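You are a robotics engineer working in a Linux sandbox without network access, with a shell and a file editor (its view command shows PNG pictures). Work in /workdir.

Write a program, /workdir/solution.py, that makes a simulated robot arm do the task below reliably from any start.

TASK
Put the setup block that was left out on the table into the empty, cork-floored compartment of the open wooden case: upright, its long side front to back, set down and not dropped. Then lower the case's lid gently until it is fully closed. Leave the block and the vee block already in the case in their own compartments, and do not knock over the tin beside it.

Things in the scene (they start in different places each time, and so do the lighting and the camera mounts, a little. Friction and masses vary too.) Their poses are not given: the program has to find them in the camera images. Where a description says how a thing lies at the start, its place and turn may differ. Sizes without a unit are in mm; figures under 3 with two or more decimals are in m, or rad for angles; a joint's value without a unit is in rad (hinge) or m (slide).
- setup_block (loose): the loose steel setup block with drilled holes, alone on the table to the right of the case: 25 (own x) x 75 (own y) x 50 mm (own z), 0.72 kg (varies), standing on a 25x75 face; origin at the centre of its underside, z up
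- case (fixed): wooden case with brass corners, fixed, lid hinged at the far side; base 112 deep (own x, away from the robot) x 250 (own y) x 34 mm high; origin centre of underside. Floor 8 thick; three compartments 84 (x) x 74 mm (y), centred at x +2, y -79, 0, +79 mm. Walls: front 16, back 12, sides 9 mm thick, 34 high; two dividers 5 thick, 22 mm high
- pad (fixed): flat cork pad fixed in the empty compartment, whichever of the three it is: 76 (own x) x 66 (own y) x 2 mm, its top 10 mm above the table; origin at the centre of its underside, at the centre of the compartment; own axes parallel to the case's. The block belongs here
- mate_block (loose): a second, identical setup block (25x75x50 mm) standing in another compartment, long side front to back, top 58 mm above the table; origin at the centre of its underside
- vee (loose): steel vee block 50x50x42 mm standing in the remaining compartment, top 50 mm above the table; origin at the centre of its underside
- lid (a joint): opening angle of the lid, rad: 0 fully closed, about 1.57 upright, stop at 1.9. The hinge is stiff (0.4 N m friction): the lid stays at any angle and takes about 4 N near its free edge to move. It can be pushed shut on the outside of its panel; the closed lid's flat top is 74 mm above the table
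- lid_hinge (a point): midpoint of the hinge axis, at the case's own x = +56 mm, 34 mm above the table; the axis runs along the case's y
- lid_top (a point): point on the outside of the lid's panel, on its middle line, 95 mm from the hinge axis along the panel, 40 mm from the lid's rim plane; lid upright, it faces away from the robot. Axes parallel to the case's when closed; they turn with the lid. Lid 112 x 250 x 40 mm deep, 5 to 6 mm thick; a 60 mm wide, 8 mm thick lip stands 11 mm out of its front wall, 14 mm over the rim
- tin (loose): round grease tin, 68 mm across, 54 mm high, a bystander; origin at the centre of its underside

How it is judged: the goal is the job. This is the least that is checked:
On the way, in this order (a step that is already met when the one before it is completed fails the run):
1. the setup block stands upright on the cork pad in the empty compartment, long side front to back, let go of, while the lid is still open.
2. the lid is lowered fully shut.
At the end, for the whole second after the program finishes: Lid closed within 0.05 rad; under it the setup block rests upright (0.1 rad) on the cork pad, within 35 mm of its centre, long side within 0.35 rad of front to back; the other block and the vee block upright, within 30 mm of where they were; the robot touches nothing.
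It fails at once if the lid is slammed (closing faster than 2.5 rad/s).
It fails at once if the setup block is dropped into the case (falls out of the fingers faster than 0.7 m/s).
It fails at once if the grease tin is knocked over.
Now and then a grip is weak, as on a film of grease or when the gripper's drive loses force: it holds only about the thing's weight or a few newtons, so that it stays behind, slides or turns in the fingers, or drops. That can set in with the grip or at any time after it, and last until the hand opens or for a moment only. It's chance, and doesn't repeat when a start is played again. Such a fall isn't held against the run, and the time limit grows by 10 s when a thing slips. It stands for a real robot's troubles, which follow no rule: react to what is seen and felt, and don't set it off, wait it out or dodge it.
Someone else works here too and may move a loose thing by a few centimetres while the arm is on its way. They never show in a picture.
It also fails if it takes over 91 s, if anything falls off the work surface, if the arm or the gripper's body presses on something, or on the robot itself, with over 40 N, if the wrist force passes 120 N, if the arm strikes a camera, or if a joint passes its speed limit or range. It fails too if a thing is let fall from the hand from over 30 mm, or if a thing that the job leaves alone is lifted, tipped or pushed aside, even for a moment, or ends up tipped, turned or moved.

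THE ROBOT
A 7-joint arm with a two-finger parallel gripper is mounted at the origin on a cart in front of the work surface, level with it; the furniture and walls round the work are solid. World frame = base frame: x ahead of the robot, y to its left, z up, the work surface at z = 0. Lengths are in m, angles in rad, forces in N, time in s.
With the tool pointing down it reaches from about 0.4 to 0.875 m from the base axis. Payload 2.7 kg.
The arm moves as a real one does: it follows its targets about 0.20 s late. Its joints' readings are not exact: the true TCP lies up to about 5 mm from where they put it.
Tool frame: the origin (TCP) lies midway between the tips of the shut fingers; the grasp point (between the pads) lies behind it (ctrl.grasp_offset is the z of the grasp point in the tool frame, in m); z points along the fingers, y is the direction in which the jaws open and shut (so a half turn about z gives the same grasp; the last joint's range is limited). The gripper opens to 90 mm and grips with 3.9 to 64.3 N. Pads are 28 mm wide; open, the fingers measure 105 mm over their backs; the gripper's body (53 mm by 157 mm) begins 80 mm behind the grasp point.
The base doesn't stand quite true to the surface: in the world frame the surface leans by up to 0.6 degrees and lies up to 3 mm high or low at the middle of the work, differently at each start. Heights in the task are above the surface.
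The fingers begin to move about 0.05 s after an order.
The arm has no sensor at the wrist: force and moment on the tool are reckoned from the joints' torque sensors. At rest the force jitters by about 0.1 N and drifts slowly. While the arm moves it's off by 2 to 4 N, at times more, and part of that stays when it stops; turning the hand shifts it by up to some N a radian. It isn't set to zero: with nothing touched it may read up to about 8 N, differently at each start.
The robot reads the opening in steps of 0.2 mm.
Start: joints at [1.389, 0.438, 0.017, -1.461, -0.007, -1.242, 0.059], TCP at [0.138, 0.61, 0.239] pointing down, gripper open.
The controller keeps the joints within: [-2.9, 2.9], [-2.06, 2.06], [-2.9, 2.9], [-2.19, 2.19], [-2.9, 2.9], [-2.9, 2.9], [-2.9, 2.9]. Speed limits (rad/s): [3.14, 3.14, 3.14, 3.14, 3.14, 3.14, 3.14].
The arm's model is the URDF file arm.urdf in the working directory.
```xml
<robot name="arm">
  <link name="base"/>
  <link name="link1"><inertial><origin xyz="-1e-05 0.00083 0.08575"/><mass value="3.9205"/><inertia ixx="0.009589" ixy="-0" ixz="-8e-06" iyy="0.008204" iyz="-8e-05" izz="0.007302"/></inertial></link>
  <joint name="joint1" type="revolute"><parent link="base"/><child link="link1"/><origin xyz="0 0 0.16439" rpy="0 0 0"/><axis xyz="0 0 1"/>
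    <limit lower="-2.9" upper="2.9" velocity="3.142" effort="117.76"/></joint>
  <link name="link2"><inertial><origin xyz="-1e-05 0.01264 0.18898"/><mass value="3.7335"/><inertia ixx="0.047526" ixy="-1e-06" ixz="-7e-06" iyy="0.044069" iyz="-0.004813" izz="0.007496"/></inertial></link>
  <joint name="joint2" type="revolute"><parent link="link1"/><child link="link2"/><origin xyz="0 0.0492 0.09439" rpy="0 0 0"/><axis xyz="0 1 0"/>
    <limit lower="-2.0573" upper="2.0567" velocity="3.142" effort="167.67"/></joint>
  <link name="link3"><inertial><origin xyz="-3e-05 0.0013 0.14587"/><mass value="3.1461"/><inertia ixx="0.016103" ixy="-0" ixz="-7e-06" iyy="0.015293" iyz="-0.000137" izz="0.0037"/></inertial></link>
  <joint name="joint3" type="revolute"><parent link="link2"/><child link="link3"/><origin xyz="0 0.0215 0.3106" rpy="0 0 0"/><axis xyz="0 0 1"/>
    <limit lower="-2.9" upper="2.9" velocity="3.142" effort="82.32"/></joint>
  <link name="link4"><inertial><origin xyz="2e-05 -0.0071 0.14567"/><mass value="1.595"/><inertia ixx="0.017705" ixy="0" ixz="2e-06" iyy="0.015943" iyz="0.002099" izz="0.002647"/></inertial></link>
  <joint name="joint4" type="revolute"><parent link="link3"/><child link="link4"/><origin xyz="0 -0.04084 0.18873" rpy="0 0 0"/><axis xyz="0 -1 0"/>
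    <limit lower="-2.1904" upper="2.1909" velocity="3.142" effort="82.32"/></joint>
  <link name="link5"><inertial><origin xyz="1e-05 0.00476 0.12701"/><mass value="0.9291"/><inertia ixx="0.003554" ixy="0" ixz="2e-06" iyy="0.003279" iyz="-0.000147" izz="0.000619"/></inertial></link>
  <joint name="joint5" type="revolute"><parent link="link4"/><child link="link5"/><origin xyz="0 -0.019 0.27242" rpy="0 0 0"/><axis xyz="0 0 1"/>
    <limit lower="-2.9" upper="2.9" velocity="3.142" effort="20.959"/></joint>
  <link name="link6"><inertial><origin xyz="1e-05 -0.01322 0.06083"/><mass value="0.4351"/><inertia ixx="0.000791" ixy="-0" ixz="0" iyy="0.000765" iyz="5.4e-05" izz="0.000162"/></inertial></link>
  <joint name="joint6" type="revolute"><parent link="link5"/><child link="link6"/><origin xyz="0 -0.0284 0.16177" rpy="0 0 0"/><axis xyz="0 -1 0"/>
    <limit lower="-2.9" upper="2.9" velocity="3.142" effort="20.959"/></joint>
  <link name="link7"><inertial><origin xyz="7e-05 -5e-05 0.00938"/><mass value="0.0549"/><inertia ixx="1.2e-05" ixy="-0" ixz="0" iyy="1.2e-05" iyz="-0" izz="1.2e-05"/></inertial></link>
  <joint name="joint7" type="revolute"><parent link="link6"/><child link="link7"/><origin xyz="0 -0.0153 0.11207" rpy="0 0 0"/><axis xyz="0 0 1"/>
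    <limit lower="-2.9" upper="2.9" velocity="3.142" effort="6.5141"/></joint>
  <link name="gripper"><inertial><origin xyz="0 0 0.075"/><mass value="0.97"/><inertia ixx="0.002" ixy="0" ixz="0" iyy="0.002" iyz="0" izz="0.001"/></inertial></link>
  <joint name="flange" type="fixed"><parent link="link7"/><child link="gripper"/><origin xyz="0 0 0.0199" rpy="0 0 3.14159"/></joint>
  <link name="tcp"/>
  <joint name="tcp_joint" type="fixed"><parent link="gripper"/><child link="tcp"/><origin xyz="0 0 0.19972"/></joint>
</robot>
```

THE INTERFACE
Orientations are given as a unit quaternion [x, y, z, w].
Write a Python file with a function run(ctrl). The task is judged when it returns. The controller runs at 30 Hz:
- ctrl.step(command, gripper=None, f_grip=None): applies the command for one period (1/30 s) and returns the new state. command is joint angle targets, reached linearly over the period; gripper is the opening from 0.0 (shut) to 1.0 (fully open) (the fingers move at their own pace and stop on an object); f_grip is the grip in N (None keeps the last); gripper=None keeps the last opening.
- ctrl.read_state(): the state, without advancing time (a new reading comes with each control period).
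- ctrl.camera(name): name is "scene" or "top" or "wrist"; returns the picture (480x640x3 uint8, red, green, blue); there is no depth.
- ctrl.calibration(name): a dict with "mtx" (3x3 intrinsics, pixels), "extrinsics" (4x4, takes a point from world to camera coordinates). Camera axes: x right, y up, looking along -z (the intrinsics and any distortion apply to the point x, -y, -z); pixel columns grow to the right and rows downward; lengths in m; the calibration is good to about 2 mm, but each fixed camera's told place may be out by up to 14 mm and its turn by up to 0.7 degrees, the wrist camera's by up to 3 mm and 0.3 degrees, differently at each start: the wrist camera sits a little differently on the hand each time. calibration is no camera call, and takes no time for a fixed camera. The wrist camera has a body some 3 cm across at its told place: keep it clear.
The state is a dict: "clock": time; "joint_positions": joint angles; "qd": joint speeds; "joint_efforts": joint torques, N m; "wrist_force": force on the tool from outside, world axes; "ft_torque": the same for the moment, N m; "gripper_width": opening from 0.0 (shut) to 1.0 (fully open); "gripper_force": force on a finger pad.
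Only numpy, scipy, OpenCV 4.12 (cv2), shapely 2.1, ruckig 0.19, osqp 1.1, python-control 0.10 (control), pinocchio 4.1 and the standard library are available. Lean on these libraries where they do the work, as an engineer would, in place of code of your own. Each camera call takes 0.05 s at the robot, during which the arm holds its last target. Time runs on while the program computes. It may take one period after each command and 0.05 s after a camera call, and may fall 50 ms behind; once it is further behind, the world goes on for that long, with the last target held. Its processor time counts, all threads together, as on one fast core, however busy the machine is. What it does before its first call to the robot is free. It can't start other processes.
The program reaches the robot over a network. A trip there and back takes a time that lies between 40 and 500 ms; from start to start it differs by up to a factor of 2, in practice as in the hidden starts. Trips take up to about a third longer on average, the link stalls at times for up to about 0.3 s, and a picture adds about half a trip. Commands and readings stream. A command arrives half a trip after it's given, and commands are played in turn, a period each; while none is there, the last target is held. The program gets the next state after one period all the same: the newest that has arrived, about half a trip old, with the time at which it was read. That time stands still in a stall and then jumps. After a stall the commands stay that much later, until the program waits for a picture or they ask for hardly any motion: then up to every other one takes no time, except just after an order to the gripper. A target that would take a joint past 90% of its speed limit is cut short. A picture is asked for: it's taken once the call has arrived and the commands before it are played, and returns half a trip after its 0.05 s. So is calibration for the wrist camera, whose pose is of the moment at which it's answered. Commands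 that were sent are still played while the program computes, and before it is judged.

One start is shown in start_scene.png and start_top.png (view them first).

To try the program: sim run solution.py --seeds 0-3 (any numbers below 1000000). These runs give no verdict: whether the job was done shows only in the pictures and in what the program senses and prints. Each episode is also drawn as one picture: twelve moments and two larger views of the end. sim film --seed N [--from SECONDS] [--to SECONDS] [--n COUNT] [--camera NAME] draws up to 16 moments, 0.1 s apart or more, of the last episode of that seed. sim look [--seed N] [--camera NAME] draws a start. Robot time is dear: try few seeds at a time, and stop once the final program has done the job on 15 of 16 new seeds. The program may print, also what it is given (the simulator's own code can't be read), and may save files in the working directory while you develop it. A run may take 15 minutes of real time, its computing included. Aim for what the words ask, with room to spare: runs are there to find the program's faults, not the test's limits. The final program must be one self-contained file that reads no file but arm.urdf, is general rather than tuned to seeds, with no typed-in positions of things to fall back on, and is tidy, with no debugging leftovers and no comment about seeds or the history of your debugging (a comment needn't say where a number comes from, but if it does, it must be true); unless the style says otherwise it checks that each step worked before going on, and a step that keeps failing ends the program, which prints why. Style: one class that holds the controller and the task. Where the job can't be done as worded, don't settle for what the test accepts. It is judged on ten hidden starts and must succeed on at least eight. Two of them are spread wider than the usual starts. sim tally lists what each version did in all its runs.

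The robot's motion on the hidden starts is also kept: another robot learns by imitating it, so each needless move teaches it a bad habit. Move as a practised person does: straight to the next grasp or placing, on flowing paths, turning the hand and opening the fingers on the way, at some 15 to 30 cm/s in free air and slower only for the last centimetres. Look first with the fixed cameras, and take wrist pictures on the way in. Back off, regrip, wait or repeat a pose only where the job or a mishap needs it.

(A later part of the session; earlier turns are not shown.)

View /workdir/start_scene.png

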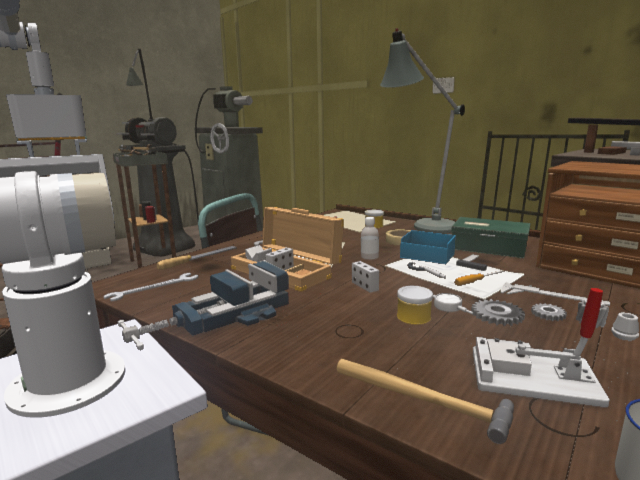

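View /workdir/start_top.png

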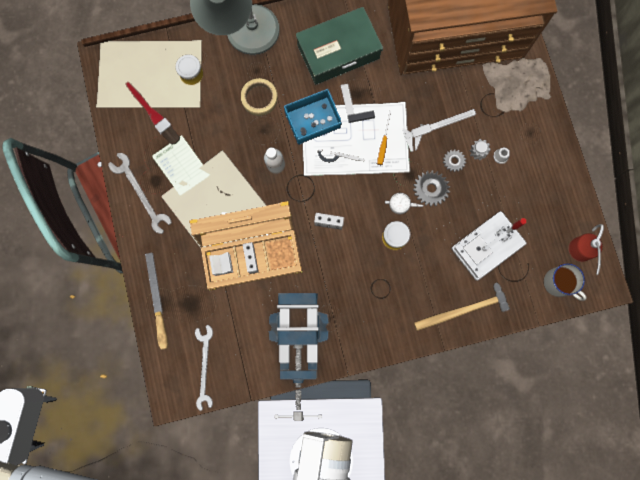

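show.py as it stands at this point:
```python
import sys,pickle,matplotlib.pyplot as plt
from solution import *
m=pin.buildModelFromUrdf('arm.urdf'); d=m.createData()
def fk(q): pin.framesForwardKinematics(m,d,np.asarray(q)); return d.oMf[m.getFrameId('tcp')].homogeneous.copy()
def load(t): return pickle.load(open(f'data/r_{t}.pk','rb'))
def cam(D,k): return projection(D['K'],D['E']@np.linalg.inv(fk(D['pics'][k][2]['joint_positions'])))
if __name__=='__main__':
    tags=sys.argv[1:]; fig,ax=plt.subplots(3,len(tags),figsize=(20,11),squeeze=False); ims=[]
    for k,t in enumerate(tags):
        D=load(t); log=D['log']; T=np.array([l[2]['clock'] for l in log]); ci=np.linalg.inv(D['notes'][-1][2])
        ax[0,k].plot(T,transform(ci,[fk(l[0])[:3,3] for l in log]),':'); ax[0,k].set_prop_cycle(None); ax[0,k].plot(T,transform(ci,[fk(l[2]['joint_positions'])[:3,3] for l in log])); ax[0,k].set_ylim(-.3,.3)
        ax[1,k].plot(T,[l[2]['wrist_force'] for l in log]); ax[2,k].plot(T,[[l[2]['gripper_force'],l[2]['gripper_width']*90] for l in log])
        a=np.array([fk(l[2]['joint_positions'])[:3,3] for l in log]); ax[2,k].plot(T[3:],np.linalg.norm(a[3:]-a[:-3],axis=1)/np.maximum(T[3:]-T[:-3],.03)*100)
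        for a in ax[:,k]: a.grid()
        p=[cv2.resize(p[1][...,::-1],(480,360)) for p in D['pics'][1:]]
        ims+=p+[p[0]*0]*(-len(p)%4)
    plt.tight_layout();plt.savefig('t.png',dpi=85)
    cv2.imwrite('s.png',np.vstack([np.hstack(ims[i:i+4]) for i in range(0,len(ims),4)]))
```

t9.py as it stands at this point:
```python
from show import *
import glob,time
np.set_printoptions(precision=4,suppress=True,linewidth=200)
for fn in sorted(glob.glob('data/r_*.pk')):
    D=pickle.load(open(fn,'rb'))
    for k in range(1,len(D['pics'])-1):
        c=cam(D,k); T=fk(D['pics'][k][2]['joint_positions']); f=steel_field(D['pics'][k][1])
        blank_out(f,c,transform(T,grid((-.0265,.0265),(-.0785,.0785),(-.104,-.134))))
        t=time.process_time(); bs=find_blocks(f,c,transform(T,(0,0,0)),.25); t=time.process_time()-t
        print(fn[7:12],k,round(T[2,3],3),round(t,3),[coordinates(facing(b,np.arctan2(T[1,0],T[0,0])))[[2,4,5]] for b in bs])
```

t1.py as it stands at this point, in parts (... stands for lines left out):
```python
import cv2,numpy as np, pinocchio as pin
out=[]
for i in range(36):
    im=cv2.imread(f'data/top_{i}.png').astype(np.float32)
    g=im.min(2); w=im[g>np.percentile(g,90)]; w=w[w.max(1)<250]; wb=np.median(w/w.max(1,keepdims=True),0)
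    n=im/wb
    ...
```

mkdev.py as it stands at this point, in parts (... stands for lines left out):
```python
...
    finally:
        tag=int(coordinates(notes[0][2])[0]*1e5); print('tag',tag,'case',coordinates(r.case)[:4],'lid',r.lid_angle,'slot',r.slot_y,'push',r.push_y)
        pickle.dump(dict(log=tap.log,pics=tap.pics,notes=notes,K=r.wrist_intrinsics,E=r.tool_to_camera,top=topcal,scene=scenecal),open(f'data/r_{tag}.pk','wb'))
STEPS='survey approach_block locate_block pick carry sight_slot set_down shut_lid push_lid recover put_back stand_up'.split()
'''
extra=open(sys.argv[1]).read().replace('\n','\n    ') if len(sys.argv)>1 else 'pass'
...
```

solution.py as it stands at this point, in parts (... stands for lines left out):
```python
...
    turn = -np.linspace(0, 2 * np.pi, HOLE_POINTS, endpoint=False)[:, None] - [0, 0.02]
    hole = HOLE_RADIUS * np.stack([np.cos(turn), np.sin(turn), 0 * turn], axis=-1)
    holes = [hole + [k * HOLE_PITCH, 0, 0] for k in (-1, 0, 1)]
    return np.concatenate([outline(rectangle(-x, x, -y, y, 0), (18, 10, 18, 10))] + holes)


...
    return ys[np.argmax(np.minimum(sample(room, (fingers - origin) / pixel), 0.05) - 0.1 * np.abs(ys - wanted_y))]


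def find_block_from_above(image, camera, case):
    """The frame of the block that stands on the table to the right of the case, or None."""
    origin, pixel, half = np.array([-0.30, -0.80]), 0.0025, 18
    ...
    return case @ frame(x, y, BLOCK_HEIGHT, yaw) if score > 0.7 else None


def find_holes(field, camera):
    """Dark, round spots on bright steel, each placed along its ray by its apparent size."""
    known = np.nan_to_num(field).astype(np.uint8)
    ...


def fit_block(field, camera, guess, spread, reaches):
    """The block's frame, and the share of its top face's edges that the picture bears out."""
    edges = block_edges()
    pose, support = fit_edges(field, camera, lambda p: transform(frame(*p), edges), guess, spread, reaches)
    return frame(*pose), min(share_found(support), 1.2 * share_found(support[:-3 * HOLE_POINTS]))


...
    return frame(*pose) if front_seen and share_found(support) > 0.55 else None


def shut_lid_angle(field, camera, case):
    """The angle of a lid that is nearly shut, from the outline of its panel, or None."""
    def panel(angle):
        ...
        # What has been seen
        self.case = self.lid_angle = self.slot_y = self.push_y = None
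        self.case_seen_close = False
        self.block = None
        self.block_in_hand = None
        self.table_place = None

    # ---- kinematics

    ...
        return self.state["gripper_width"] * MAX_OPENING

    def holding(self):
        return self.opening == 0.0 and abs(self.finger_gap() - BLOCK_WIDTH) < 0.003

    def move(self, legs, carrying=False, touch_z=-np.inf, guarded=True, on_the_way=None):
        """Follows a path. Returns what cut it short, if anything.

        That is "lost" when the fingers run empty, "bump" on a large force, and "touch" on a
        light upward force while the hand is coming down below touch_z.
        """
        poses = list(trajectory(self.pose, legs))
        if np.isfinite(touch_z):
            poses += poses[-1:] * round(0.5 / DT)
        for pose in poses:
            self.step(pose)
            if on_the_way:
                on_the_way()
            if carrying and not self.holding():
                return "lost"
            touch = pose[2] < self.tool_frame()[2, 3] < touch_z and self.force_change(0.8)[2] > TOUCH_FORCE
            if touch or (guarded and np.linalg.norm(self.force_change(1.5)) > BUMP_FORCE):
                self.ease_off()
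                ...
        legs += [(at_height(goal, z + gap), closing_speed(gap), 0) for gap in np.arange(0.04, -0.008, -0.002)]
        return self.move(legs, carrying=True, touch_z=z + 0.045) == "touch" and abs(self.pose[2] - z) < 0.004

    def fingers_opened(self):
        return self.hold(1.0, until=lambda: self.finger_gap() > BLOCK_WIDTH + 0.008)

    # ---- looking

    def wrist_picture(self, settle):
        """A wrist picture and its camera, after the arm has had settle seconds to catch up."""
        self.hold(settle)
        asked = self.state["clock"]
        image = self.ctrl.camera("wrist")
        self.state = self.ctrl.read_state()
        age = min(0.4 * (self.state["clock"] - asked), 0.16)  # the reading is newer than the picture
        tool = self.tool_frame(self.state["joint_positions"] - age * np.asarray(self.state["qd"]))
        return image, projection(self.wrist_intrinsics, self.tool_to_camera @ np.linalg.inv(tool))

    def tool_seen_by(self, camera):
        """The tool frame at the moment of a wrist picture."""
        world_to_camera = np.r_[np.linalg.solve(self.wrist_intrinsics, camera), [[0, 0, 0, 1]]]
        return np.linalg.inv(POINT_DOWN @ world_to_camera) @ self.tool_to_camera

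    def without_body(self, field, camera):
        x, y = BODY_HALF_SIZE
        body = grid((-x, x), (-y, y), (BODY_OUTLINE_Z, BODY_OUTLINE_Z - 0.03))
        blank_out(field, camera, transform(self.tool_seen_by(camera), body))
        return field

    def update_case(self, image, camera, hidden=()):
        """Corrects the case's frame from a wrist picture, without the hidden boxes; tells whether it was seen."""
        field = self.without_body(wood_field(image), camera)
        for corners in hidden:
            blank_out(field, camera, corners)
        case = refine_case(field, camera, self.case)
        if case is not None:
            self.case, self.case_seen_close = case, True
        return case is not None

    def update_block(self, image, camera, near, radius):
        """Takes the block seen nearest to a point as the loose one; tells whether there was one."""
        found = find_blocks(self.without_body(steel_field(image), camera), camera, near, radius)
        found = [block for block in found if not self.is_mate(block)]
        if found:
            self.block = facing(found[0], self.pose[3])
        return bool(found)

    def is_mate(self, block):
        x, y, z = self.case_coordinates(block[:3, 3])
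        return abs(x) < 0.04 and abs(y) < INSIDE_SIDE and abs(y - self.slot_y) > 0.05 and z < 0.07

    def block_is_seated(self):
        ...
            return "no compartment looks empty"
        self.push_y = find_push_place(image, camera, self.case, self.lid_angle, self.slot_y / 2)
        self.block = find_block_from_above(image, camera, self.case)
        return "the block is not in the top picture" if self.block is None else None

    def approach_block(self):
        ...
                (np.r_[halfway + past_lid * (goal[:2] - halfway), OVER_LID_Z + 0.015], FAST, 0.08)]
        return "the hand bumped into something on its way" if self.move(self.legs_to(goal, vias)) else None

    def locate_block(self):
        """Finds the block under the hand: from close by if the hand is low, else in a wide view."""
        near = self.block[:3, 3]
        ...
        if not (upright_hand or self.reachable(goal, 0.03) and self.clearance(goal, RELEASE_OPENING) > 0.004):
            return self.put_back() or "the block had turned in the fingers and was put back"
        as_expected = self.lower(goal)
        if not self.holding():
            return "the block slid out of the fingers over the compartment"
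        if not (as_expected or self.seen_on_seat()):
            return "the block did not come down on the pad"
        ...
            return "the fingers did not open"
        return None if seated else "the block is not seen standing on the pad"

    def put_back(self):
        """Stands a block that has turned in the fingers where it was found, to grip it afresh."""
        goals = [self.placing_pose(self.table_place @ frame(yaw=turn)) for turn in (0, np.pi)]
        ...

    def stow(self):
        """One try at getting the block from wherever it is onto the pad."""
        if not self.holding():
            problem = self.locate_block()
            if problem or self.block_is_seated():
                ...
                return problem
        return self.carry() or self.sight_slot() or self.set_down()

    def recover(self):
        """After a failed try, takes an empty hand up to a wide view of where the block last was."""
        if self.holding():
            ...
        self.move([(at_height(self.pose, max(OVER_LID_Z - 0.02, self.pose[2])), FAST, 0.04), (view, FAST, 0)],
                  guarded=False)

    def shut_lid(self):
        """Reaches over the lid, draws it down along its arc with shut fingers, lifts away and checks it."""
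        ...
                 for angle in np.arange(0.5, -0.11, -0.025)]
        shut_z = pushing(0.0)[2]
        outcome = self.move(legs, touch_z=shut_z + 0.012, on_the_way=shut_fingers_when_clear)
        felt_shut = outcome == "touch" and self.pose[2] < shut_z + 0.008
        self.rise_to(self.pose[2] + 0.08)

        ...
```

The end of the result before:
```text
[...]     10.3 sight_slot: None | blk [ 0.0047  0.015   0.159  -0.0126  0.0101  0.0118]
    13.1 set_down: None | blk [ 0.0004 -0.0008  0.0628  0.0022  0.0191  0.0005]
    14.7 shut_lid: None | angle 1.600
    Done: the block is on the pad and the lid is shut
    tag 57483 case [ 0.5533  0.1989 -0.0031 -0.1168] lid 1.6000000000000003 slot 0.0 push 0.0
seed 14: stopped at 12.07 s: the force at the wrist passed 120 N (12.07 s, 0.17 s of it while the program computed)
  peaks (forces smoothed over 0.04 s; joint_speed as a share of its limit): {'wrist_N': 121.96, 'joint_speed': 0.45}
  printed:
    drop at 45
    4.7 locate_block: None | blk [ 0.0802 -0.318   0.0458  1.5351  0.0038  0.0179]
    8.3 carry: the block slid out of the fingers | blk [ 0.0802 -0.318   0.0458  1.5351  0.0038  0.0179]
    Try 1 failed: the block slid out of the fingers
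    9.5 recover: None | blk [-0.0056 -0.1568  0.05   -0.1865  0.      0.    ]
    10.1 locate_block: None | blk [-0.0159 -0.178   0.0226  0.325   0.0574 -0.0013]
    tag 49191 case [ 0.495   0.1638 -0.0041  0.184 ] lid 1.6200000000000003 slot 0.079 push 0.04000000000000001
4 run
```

```bash
cd /workdir; python - <<'E'
from show import *
a=[load(t)['pics'][2][1][...,::-1] for t in (55744,49191)]
cv2.imwrite('s.png',cv2.resize(np.hstack(a),None,fx=1.5,fy=1.5))
E
sim film --seed 14 --from 7.6 --to 8.8 --n 12
```

View /workdir/s.png

```text
picture: /workdir/pics/part_1_14.png
```

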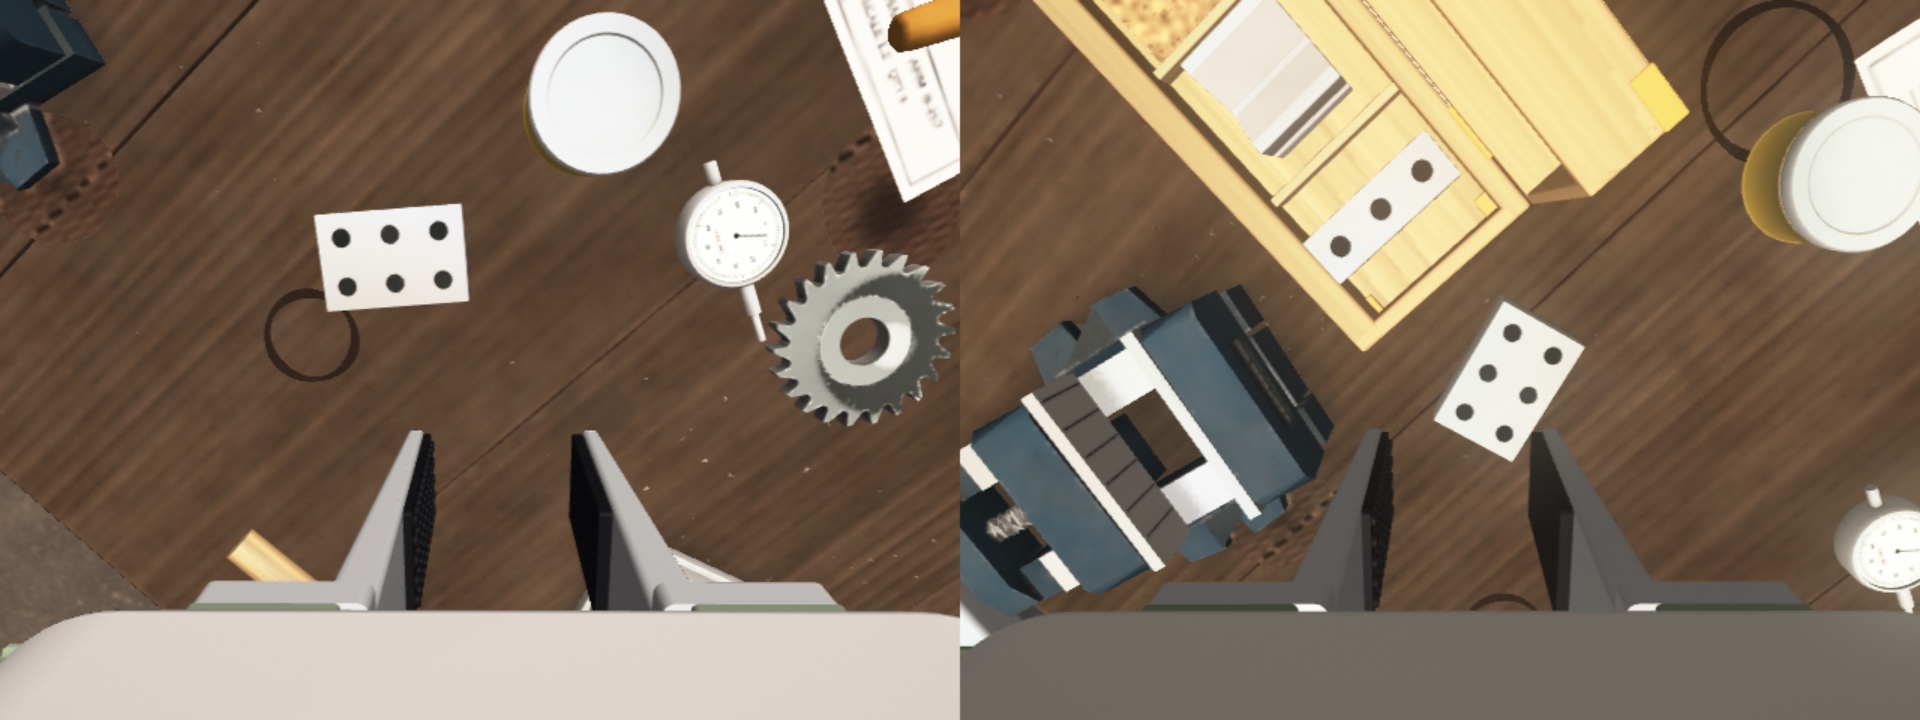

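```bash
cd /workdir; python - <<'E'
exec(open('ed.py').read())
# ---- vision
between("def find_block_from_above","def find_holes",'''def match_face(view, pixel, width, hole_rows, count):
    """The best matches in a plan view of a bright face of the block: (score, offset in the view, yaw)."""
    half = round((np.hypot(BLOCK_LENGTH, width) / 2 + 0.006) / pixel)
    x, y = np.meshgrid(*2 * [np.arange(-half, half + 1) * pixel])
    yaws, scores = np.arange(0, np.pi, np.pi / 24), []
    for yaw in yaws:
        along, across = np.abs(x * np.cos(yaw) + y * np.sin(yaw)), np.abs(y * np.cos(yaw) - x * np.sin(yaw))
        holes = [np.hypot(np.minimum(along, abs(along - HOLE_PITCH)), across - row) - HOLE_RADIUS for row in hole_rows]
        inside = np.minimum.reduce([BLOCK_LENGTH / 2 - along, width / 2 - across] + holes)
        template = np.clip(inside / pixel + 0.5, 0, 1).astype(np.float32)
        scores.append(cv2.matchTemplate(view, template, cv2.TM_CCOEFF_NORMED))
    best, matches = np.max(scores, axis=0), []
    for _ in range(count):
        _, score, _, place = cv2.minMaxLoc(best)
        yaw = yaws[np.argmax([s[place[::-1]] for s in scores])]
        matches.append((score, (np.array(place) + half) * pixel, yaw))
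        cv2.circle(best, place, half, -1.0, -1)
    return matches


def find_block_from_above(image, camera, case):
    """The frame of the block that stands on the table to the right of the case, or None."""
    origin, pixel = np.array([-0.35, -0.80]), 0.0025
    size = (0.70, -origin[1] - CASE_WIDTH / 2 + 0.03)
    view = plan_view(steel_field(image), camera @ case, BLOCK_HEIGHT, origin, size, pixel)
    (score, offset, yaw), = match_face(view, pixel, BLOCK_WIDTH, [0.0], 1)
    return case @ frame(*(origin + offset), BLOCK_HEIGHT, yaw) if score > 0.7 else None


def find_bare_place(image, camera, case, block):
    """The point (case frame) near the block's place with the most bare table round it, at a handy reach."""
    centre, pixel, half = transform(np.linalg.inv(case), block[:3, 3])[:2], 0.005, 60
    view = plan_view(image, camera @ case, 0.0, centre - half * pixel, 2 * [(2 * half + 1) * pixel], pixel)
    view = cv2.medianBlur(view, 5).astype(float)
    warmth, light = (view[..., 0] - view[..., 2]) / (view[..., 0] + 1), view.mean(axis=2)
    x, y = np.meshgrid(*2 * [np.arange(-half, half + 1) * pixel])
    near = np.hypot(x, y) < 0.14
    bare = (warmth > 0.65 * np.median(warmth[near])) & (light < 1.5 * np.median(light[near]))
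    room = cv2.distanceTransform((bare | (np.hypot(x, y) < 0.055)).astype(np.uint8), cv2.DIST_L2, 5)
    points = np.stack([x + centre[0], y + centre[1], 0 * x], axis=-1)
    reach = np.linalg.norm(transform(case, points)[..., :2], axis=-1)
    handy = near & (reach > 0.50) & (reach < 0.70) & (points[..., 1] < -CASE_WIDTH / 2 - 0.12)
    return points.reshape(-1, 3)[np.argmax(room + 1000.0 * handy)]


def find_lying_block(field, camera, near):
    """The frame of the upturned broad face of a block that lies on the table, or None."""
    origin, pixel = near[:2] - 0.25, 0.0025
    view = plan_view(np.nan_to_num(field), camera, BLOCK_WIDTH, origin, (0.5, 0.5), pixel)
    x, y = BLOCK_LENGTH / 2, BLOCK_HEIGHT / 2
    edges = outline(rectangle(-x, x, -y, y, 0), (18, 14, 18, 14))
    fits = []
    for hole_rows in ([], [HOLE_PITCH / 2]):
        for _, offset, yaw in match_face(view, pixel, BLOCK_HEIGHT, hole_rows, 5):
            pose, support = fit_edges(field, camera, lambda p: transform(frame(*p), edges),
                                      (*(origin + offset), BLOCK_WIDTH, yaw), (0.01, 0.01, 0.005, 0.2), (7, 4, 2, 2))
            if abs(pose[2] - BLOCK_WIDTH) < 0.014:
                fits.append((np.nansum(support) / len(support), tuple(pose)))
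    share, pose = max(fits, default=(0, None))
    return frame(*pose) if share > 0.75 else None


def shows_holes(field, camera, top):
    """Whether the face with the frame top has a row of dark holes."""
    rows = [grid(HOLE_PITCH * np.array(at), np.linspace(-0.002, 0.002, 3), [0]) for at in ((-1, 0, 1), (-0.5, 0.5))]
    on_holes, between_holes = (np.median(sample(field, project(camera, transform(top, row)))) for row in rows)
    return on_holes < 0.85 * between_holes


''')
R('''    """The block's frame, and the share of its top face's edges that the picture bears out."""''','''    """The block's frame, and how far (0 to 1) the picture bears out its top face, both long sides included."""''')
R('''    return frame(*pose), min(share_found(support), 1.2 * share_found(support[:-3 * HOLE_POINTS]))''','''    sides = np.split(support[:-3 * HOLE_POINTS], 2)
    return frame(*pose), min(share_found(support), *(1.5 * share_found(side) for side in sides))''')
R("(18, 10, 18, 10))] + holes","(20, 7, 20, 7))] + holes")
# ---- class
R('''        self.block = None
        self.block_in_hand = None
        self.table_place = None
''','''        self.block = self.block_in_hand = None
        self.held_width = BLOCK_WIDTH
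        self.top_view = None
''')
R("abs(self.finger_gap() - BLOCK_WIDTH) < 0.003","abs(self.finger_gap() - self.held_width) < 0.003")
R('''        for pose in poses:
            self.step(pose)
            if on_the_way''','''        last_high = max((i for i, pose in enumerate(poses) if pose[2] > touch_z), default=0)
        for i, pose in enumerate(poses):
            self.step(pose)
            if on_the_way''')
R("touch = pose[2] < self.tool_frame()[2, 3] < touch_z and","touch = i > last_high and self.tool_frame()[2, 3] < touch_z and")
R("while the hand is coming down below touch_z","once the hand is below touch_z at the path's end")
R('self.pose[2] < shut_z + 0.008','abs(self.pose[2] - shut_z) < 0.008')
between("    def fingers_opened","    # ---- looking",'''    def fingers_opened(self):
        return self.hold(1.0, until=lambda: self.finger_gap() > self.held_width + 0.008)

    def grip(self, pose, opening, width):
        """Comes in along the fingers to pose and closes them on a face of the block that is width wide."""
        self.opening, self.held_width = opening, width
        clear = GRASP_DEPTH + 0.018
        above, near = (self.hand_pose(frame(*pose) @ frame(z=back))
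                       for back in (max(clear, self.pose[2] - pose[2] - 0.025), GRASP_DEPTH))
        if self.move([(above, FAST, 0.02), (near, 0.2, 0), (pose, 0.10, 0)]):
            return "the fingers bumped into something beside the block"
        self.hold(0.13)
        self.opening = 0.0
        firm = self.hold(1.0, until=lambda: self.state["gripper_force"] > GRIP_FORCE / 2)
        if firm and self.holding():
            return None
        self.opening = opening
        self.fingers_opened()
        return "the fingers did not close firmly on the block"

    def put_on_table(self, goal):
        """Carries the block to goal, lets go of it there and draws the fingers back."""
        problem = self.transfer(at_height(goal, CARRY_Z))
        if problem:
            return problem
        self.lower(goal)
        if self.pose[2] > goal[2] + 0.025:
            return "the block did not come down on the table"
        self.opening = min(self.held_width + 0.02, MAX_OPENING)
        self.fingers_opened()
        self.move([(self.hand_pose(frame(*self.pose) @ frame(z=0.07)), FAST, 0)], guarded=False)
        return None

    def best_grasp(self, grasps):
        """The first of grasps (pose, opening, width) with room to spare, else the roomiest that fits, or None."""
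        doubt = 0.0 if self.case_seen_close else 0.03
        options = []
        for grasp in grasps:
            if self.reachable(grasp[0], tilt_tolerance=0.12):
                room = self.clearance(*grasp[:2])
                if room > 0.003:
                    return grasp
                options.append((room, grasp))
        room, grasp = max(options, key=lambda option: option[0], default=(-np.inf, None))
        return grasp if room > -doubt else None

''')
R('''        found = [block for block in found if not self.is_mate(block)]''','''        found = [block for block in found if block[2, 3] > 0.7 * BLOCK_HEIGHT and not self.is_mate(block)]''')
R('''        return "the block is not in the top picture" if self.block is None else None''','''        self.top_view = image, camera, self.case, self.block
        return "the block is not in the top picture" if self.block is None else None''')
between("    def locate_block","    def carry",'''    def locate_block(self, may_right=True):
        """Finds the block under the hand, in a wide view if need be, and stands it up if it has toppled."""
        near = self.block[:3, 3]
        if self.pose[2] < CARRY_Z and self.update_block(*self.wrist_picture(settle=0.15), near, 0.10):
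            return None
        self.rise_to(OVER_LID_Z)
        image, camera = self.wrist_picture(settle=0.25)
        self.update_case(image, camera)
        if self.update_block(image, camera, near, 0.25):
            return None
        lying = find_lying_block(self.without_body(steel_field(image), camera), camera, near)
        if lying is None or not may_right:
            return "the block is not to be seen standing, nor lying where it can be stood up"
        problem = self.lay_out(lying) or self.stand_up()
        if problem:
            return problem
        self.take_wide_view(self.block[:3, 3])
        return self.locate_block(may_right=False)

    def pick(self):
        """Grips the standing block across its width, about its centre."""
        x, y, z = transform(self.block, (0, 0, -BLOCK_HEIGHT / 2)) + (0, 0, BLOCK_HEIGHT / 2 - GRASP_DEPTH)
        yaw = coordinates(self.block)[3]
        grasp = self.best_grasp(
            (self.hand_pose(frame(x, y, z + higher, yaw + turn)), opening, BLOCK_WIDTH) for turn, higher, opening
            in itertools.product((0.0, np.pi), (0.0, 0.012), (GRASP_OPENING, RELEASE_OPENING)))
        return self.grip(*grasp) if grasp else "the hand has no room to grip the block"

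''')
between("    def put_back","    def stow",'''    def bare_place(self, z):
        """A frame over bare table, its x axis pointing away from the robot."""
        x, y, _ = transform(self.case, find_bare_place(*self.top_view))
        return frame(x, y, z, np.arctan2(y, x))

    def put_at(self, place, turns):
        """Puts the block on the table at place, with whichever of the turns the hand gets to soonest."""
        places = [place @ frame(yaw=turn) for turn in turns]
        for place in sorted(places, key=lambda p: abs(self.placing_pose(p)[3] - self.pose[3])):
            goal = self.placing_pose(place)
            if self.reachable(goal, 0.05) and self.clearance(goal, MAX_OPENING) > 0.01:
                self.block = place
                return self.put_on_table(goal)
        return "the hand cannot set the block down on the table"

    def put_back(self):
        """Stands a block that has turned in the fingers on the table, to grip it afresh."""
        return self.put_at(self.bare_place(self.case[2, 3] + BLOCK_HEIGHT), np.arange(4) * np.pi / 2)

    def lay_out(self, lying):
        """Moves a toppled block to bare table, lengthwise to the arm, where the hand is free to tilt."""
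        sizes = ((np.pi / 2, BLOCK_LENGTH), (-np.pi / 2, BLOCK_LENGTH), (0.0, BLOCK_HEIGHT), (np.pi, BLOCK_HEIGHT))
        grasps = [(self.hand_pose(lying @ frame(z=-0.016, yaw=turn)), width + 0.015, width) for turn, width in sizes]
        grasp = self.best_grasp(sorted(grasps, key=lambda g: abs(g[0][3] - self.pose[3])))
        if grasp is None:
            return "the hand has no room to grip the toppled block"
        self.block_in_hand = np.linalg.inv(frame(*grasp[0])) @ lying
        return self.grip(*grasp) or self.put_at(self.bare_place(lying[2, 3]), (0.0, np.pi))

    def stand_up(self):
        """Grips the lying block by its ends, the hand tilted towards its top, and turns it upright."""
        self.opening = MAX_OPENING
        across = facing(self.block @ frame(yaw=np.pi / 2), self.pose[3])
        self.move([(at_height(self.hand_pose(across @ frame(x=0.06)), CARRY_Z), FAST, 0)])
        image, camera = self.wrist_picture(settle=0.25)
        field = self.without_body(steel_field(image), camera)
        lying = find_lying_block(field, camera, self.block[:3, 3])
        if lying is None:
            return "the toppled block is not where it was put"
        across = facing(lying @ frame(yaw=np.pi / 2), self.pose[3])
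        tops = {side: across @ frame(side * BLOCK_HEIGHT / 2, 0, -BLOCK_WIDTH / 2, pitch=side * np.pi / 2)
                @ frame(yaw=np.pi / 2) for side in (1, -1)}
        side = 1 if shows_holes(field, camera, tops[1]) else -1
        pose = self.hand_pose(across @ frame(-side * 0.005, 0, -0.010, pitch=side * np.pi / 4))
        if self.best_grasp([(pose, MAX_OPENING, BLOCK_LENGTH)]) is None:
            return "the hand has no room to stand the block up"
        self.block_in_hand = np.linalg.inv(frame(*pose)) @ tops[side]
        return (self.grip(pose, MAX_OPENING, BLOCK_LENGTH)
                or self.put_at(lying @ frame(z=BLOCK_HEIGHT - BLOCK_WIDTH), (0.0, np.pi)))

''')
R('''        if not self.holding():
            problem = self.locate_block()''','''        if self.holding() and self.held_width != BLOCK_WIDTH:
            return "the toppled block is still in the fingers"
        if not self.holding():
            problem = self.locate_block()''')
between("    def recover","    def shut_lid",'''    def take_wide_view(self, point):
        """Lifts the empty hand and levels it high over a point."""
        if self.opening == 0.0:
            self.opening = RELEASE_OPENING
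        view = self.hand_pose(frame(*point[:2], OVER_LID_Z, self.measured_pose()[3]) @ frame(x=-0.02))
        self.move([(at_height(self.pose, max(OVER_LID_Z - 0.02, self.pose[2])), FAST, 0.04), (view, FAST, 0)],
                  guarded=False)

    def recover(self):
        """After a failed try that left the hand empty, makes ready to look for the block under it."""
        if not self.holding():
            self.block = frame(*self.measured_pose()[:2], BLOCK_HEIGHT)
            self.take_wide_view(self.block[:3, 3])

''')
save()
E
sed -i "s/put_back stand_up/put_back stand_up lay_out/" mkdev.py
cat > t10.py <<'E'
from show import *
import time
np.set_printoptions(precision=4,suppress=True,linewidth=200)
for t,k in ((55744,2),(49191,2),(59251,3),(59251,2),(54201,1)):
    D=load(t); c=cam(D,k); T=fk(D['pics'][k][2]['joint_positions']); f=steel_field(D['pics'][k][1]); f[400:]=np.nan
    t0=time.process_time(); l=find_lying_block(f,c,T[:3,3]); print(t,l is not None and coordinates(l),time.process_time()-t0,[coordinates(b) for b in find_blocks(f,c,T[:3,3],.3)])
c=projection(D['top']['mtx'],D['top']['extrinsics']); out=[]
for i in range(36):
    im=cv2.imread(f'data/top_{i}.png')[...,::-1].copy(); case,a=find_case_from_above(im,c); b=find_block_from_above(im,c,case)
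    p=project(c,transform(case,find_bare_place(im,c,case,b))); cv2.circle(im,tuple(p.astype(int)),22,(0,255,0),1); cv2.circle(im,tuple(project(c,b[:3,3]).astype(int)),3,(255,0,0),-1)
    out.append(im[150:330,180:500,::-1])
cv2.imwrite('t.png',np.vstack([np.hstack(out[i:i+6]) for i in range(0,36,6)]))
E
OMP_NUM_THREADS=1 python t10.py; OMP_NUM_THREADS=1 python t9.py | awk '{print $1,$2,$3,gsub(/array/,"")}' | xargs
```

View /workdir/t.png

```text
55744 [ 0.4993 -0.1583  0.019   2.7186 -0.      0.    ] 0.10710616099999992 []
49191 [ 0.5185 -0.0245  0.022   0.5201 -0.      0.    ] 0.10012867700000005 [array([ 0.5115,  0.0865,  0.0527, -2.9545, -0.038 ,  0.0669])]
59251 False 0.08317277000000001 [array([ 0.4539, -0.0281,  0.0473,  0.6941,  0.0149, -0.0018])]
59251 False 0.07979574 []
54201 False 0.0809519169999997 [array([ 0.4985, -0.0963,  0.0427, -0.2831, -0.0029,  0.0009])]
49191 1 0.091 1 51636 1 0.091 1 51636 2 0.12 2 51636 3 0.024 1 51962 1 0.091 1 51962 2 0.121 2 51962 3 0.023 2 52899 1 0.091 1 52899 2 0.12 2 52899 3 0.019 2 54201 1 0.091 1 54201 2 0.12 2 54201 3 0.019 1 54393 1 0.091 1 54393 2 0.12 2 54393 3 0.022 1 54845 1 0.091 1 54845 2 0.121 2 54845 3 0.02 2 55744 1 0.091 1 55913 1 0.091 1 55913 2 0.121 2 55913 3 0.019 2 56257 1 0.091 1 56257 2 0.121 2 56257 3 0.121 2 56362 1 0.091 1 56362 2 0.12 2 57483 1 0.091 1 57483 2 0.12 2 57483 3 0.032 2 57483 4 0.041 2 59119 1 0.091 1 59119 2 0.12 2 59119 3 0.02 1 59251 1 0.091 0 59251 2 0.12 0 59251 3 0.184 1 59251 4 0.12 2 59251 5 0.02 2 60231 1 0.091 1 60231 2 0.12 2 60231 3 0.021 1
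```

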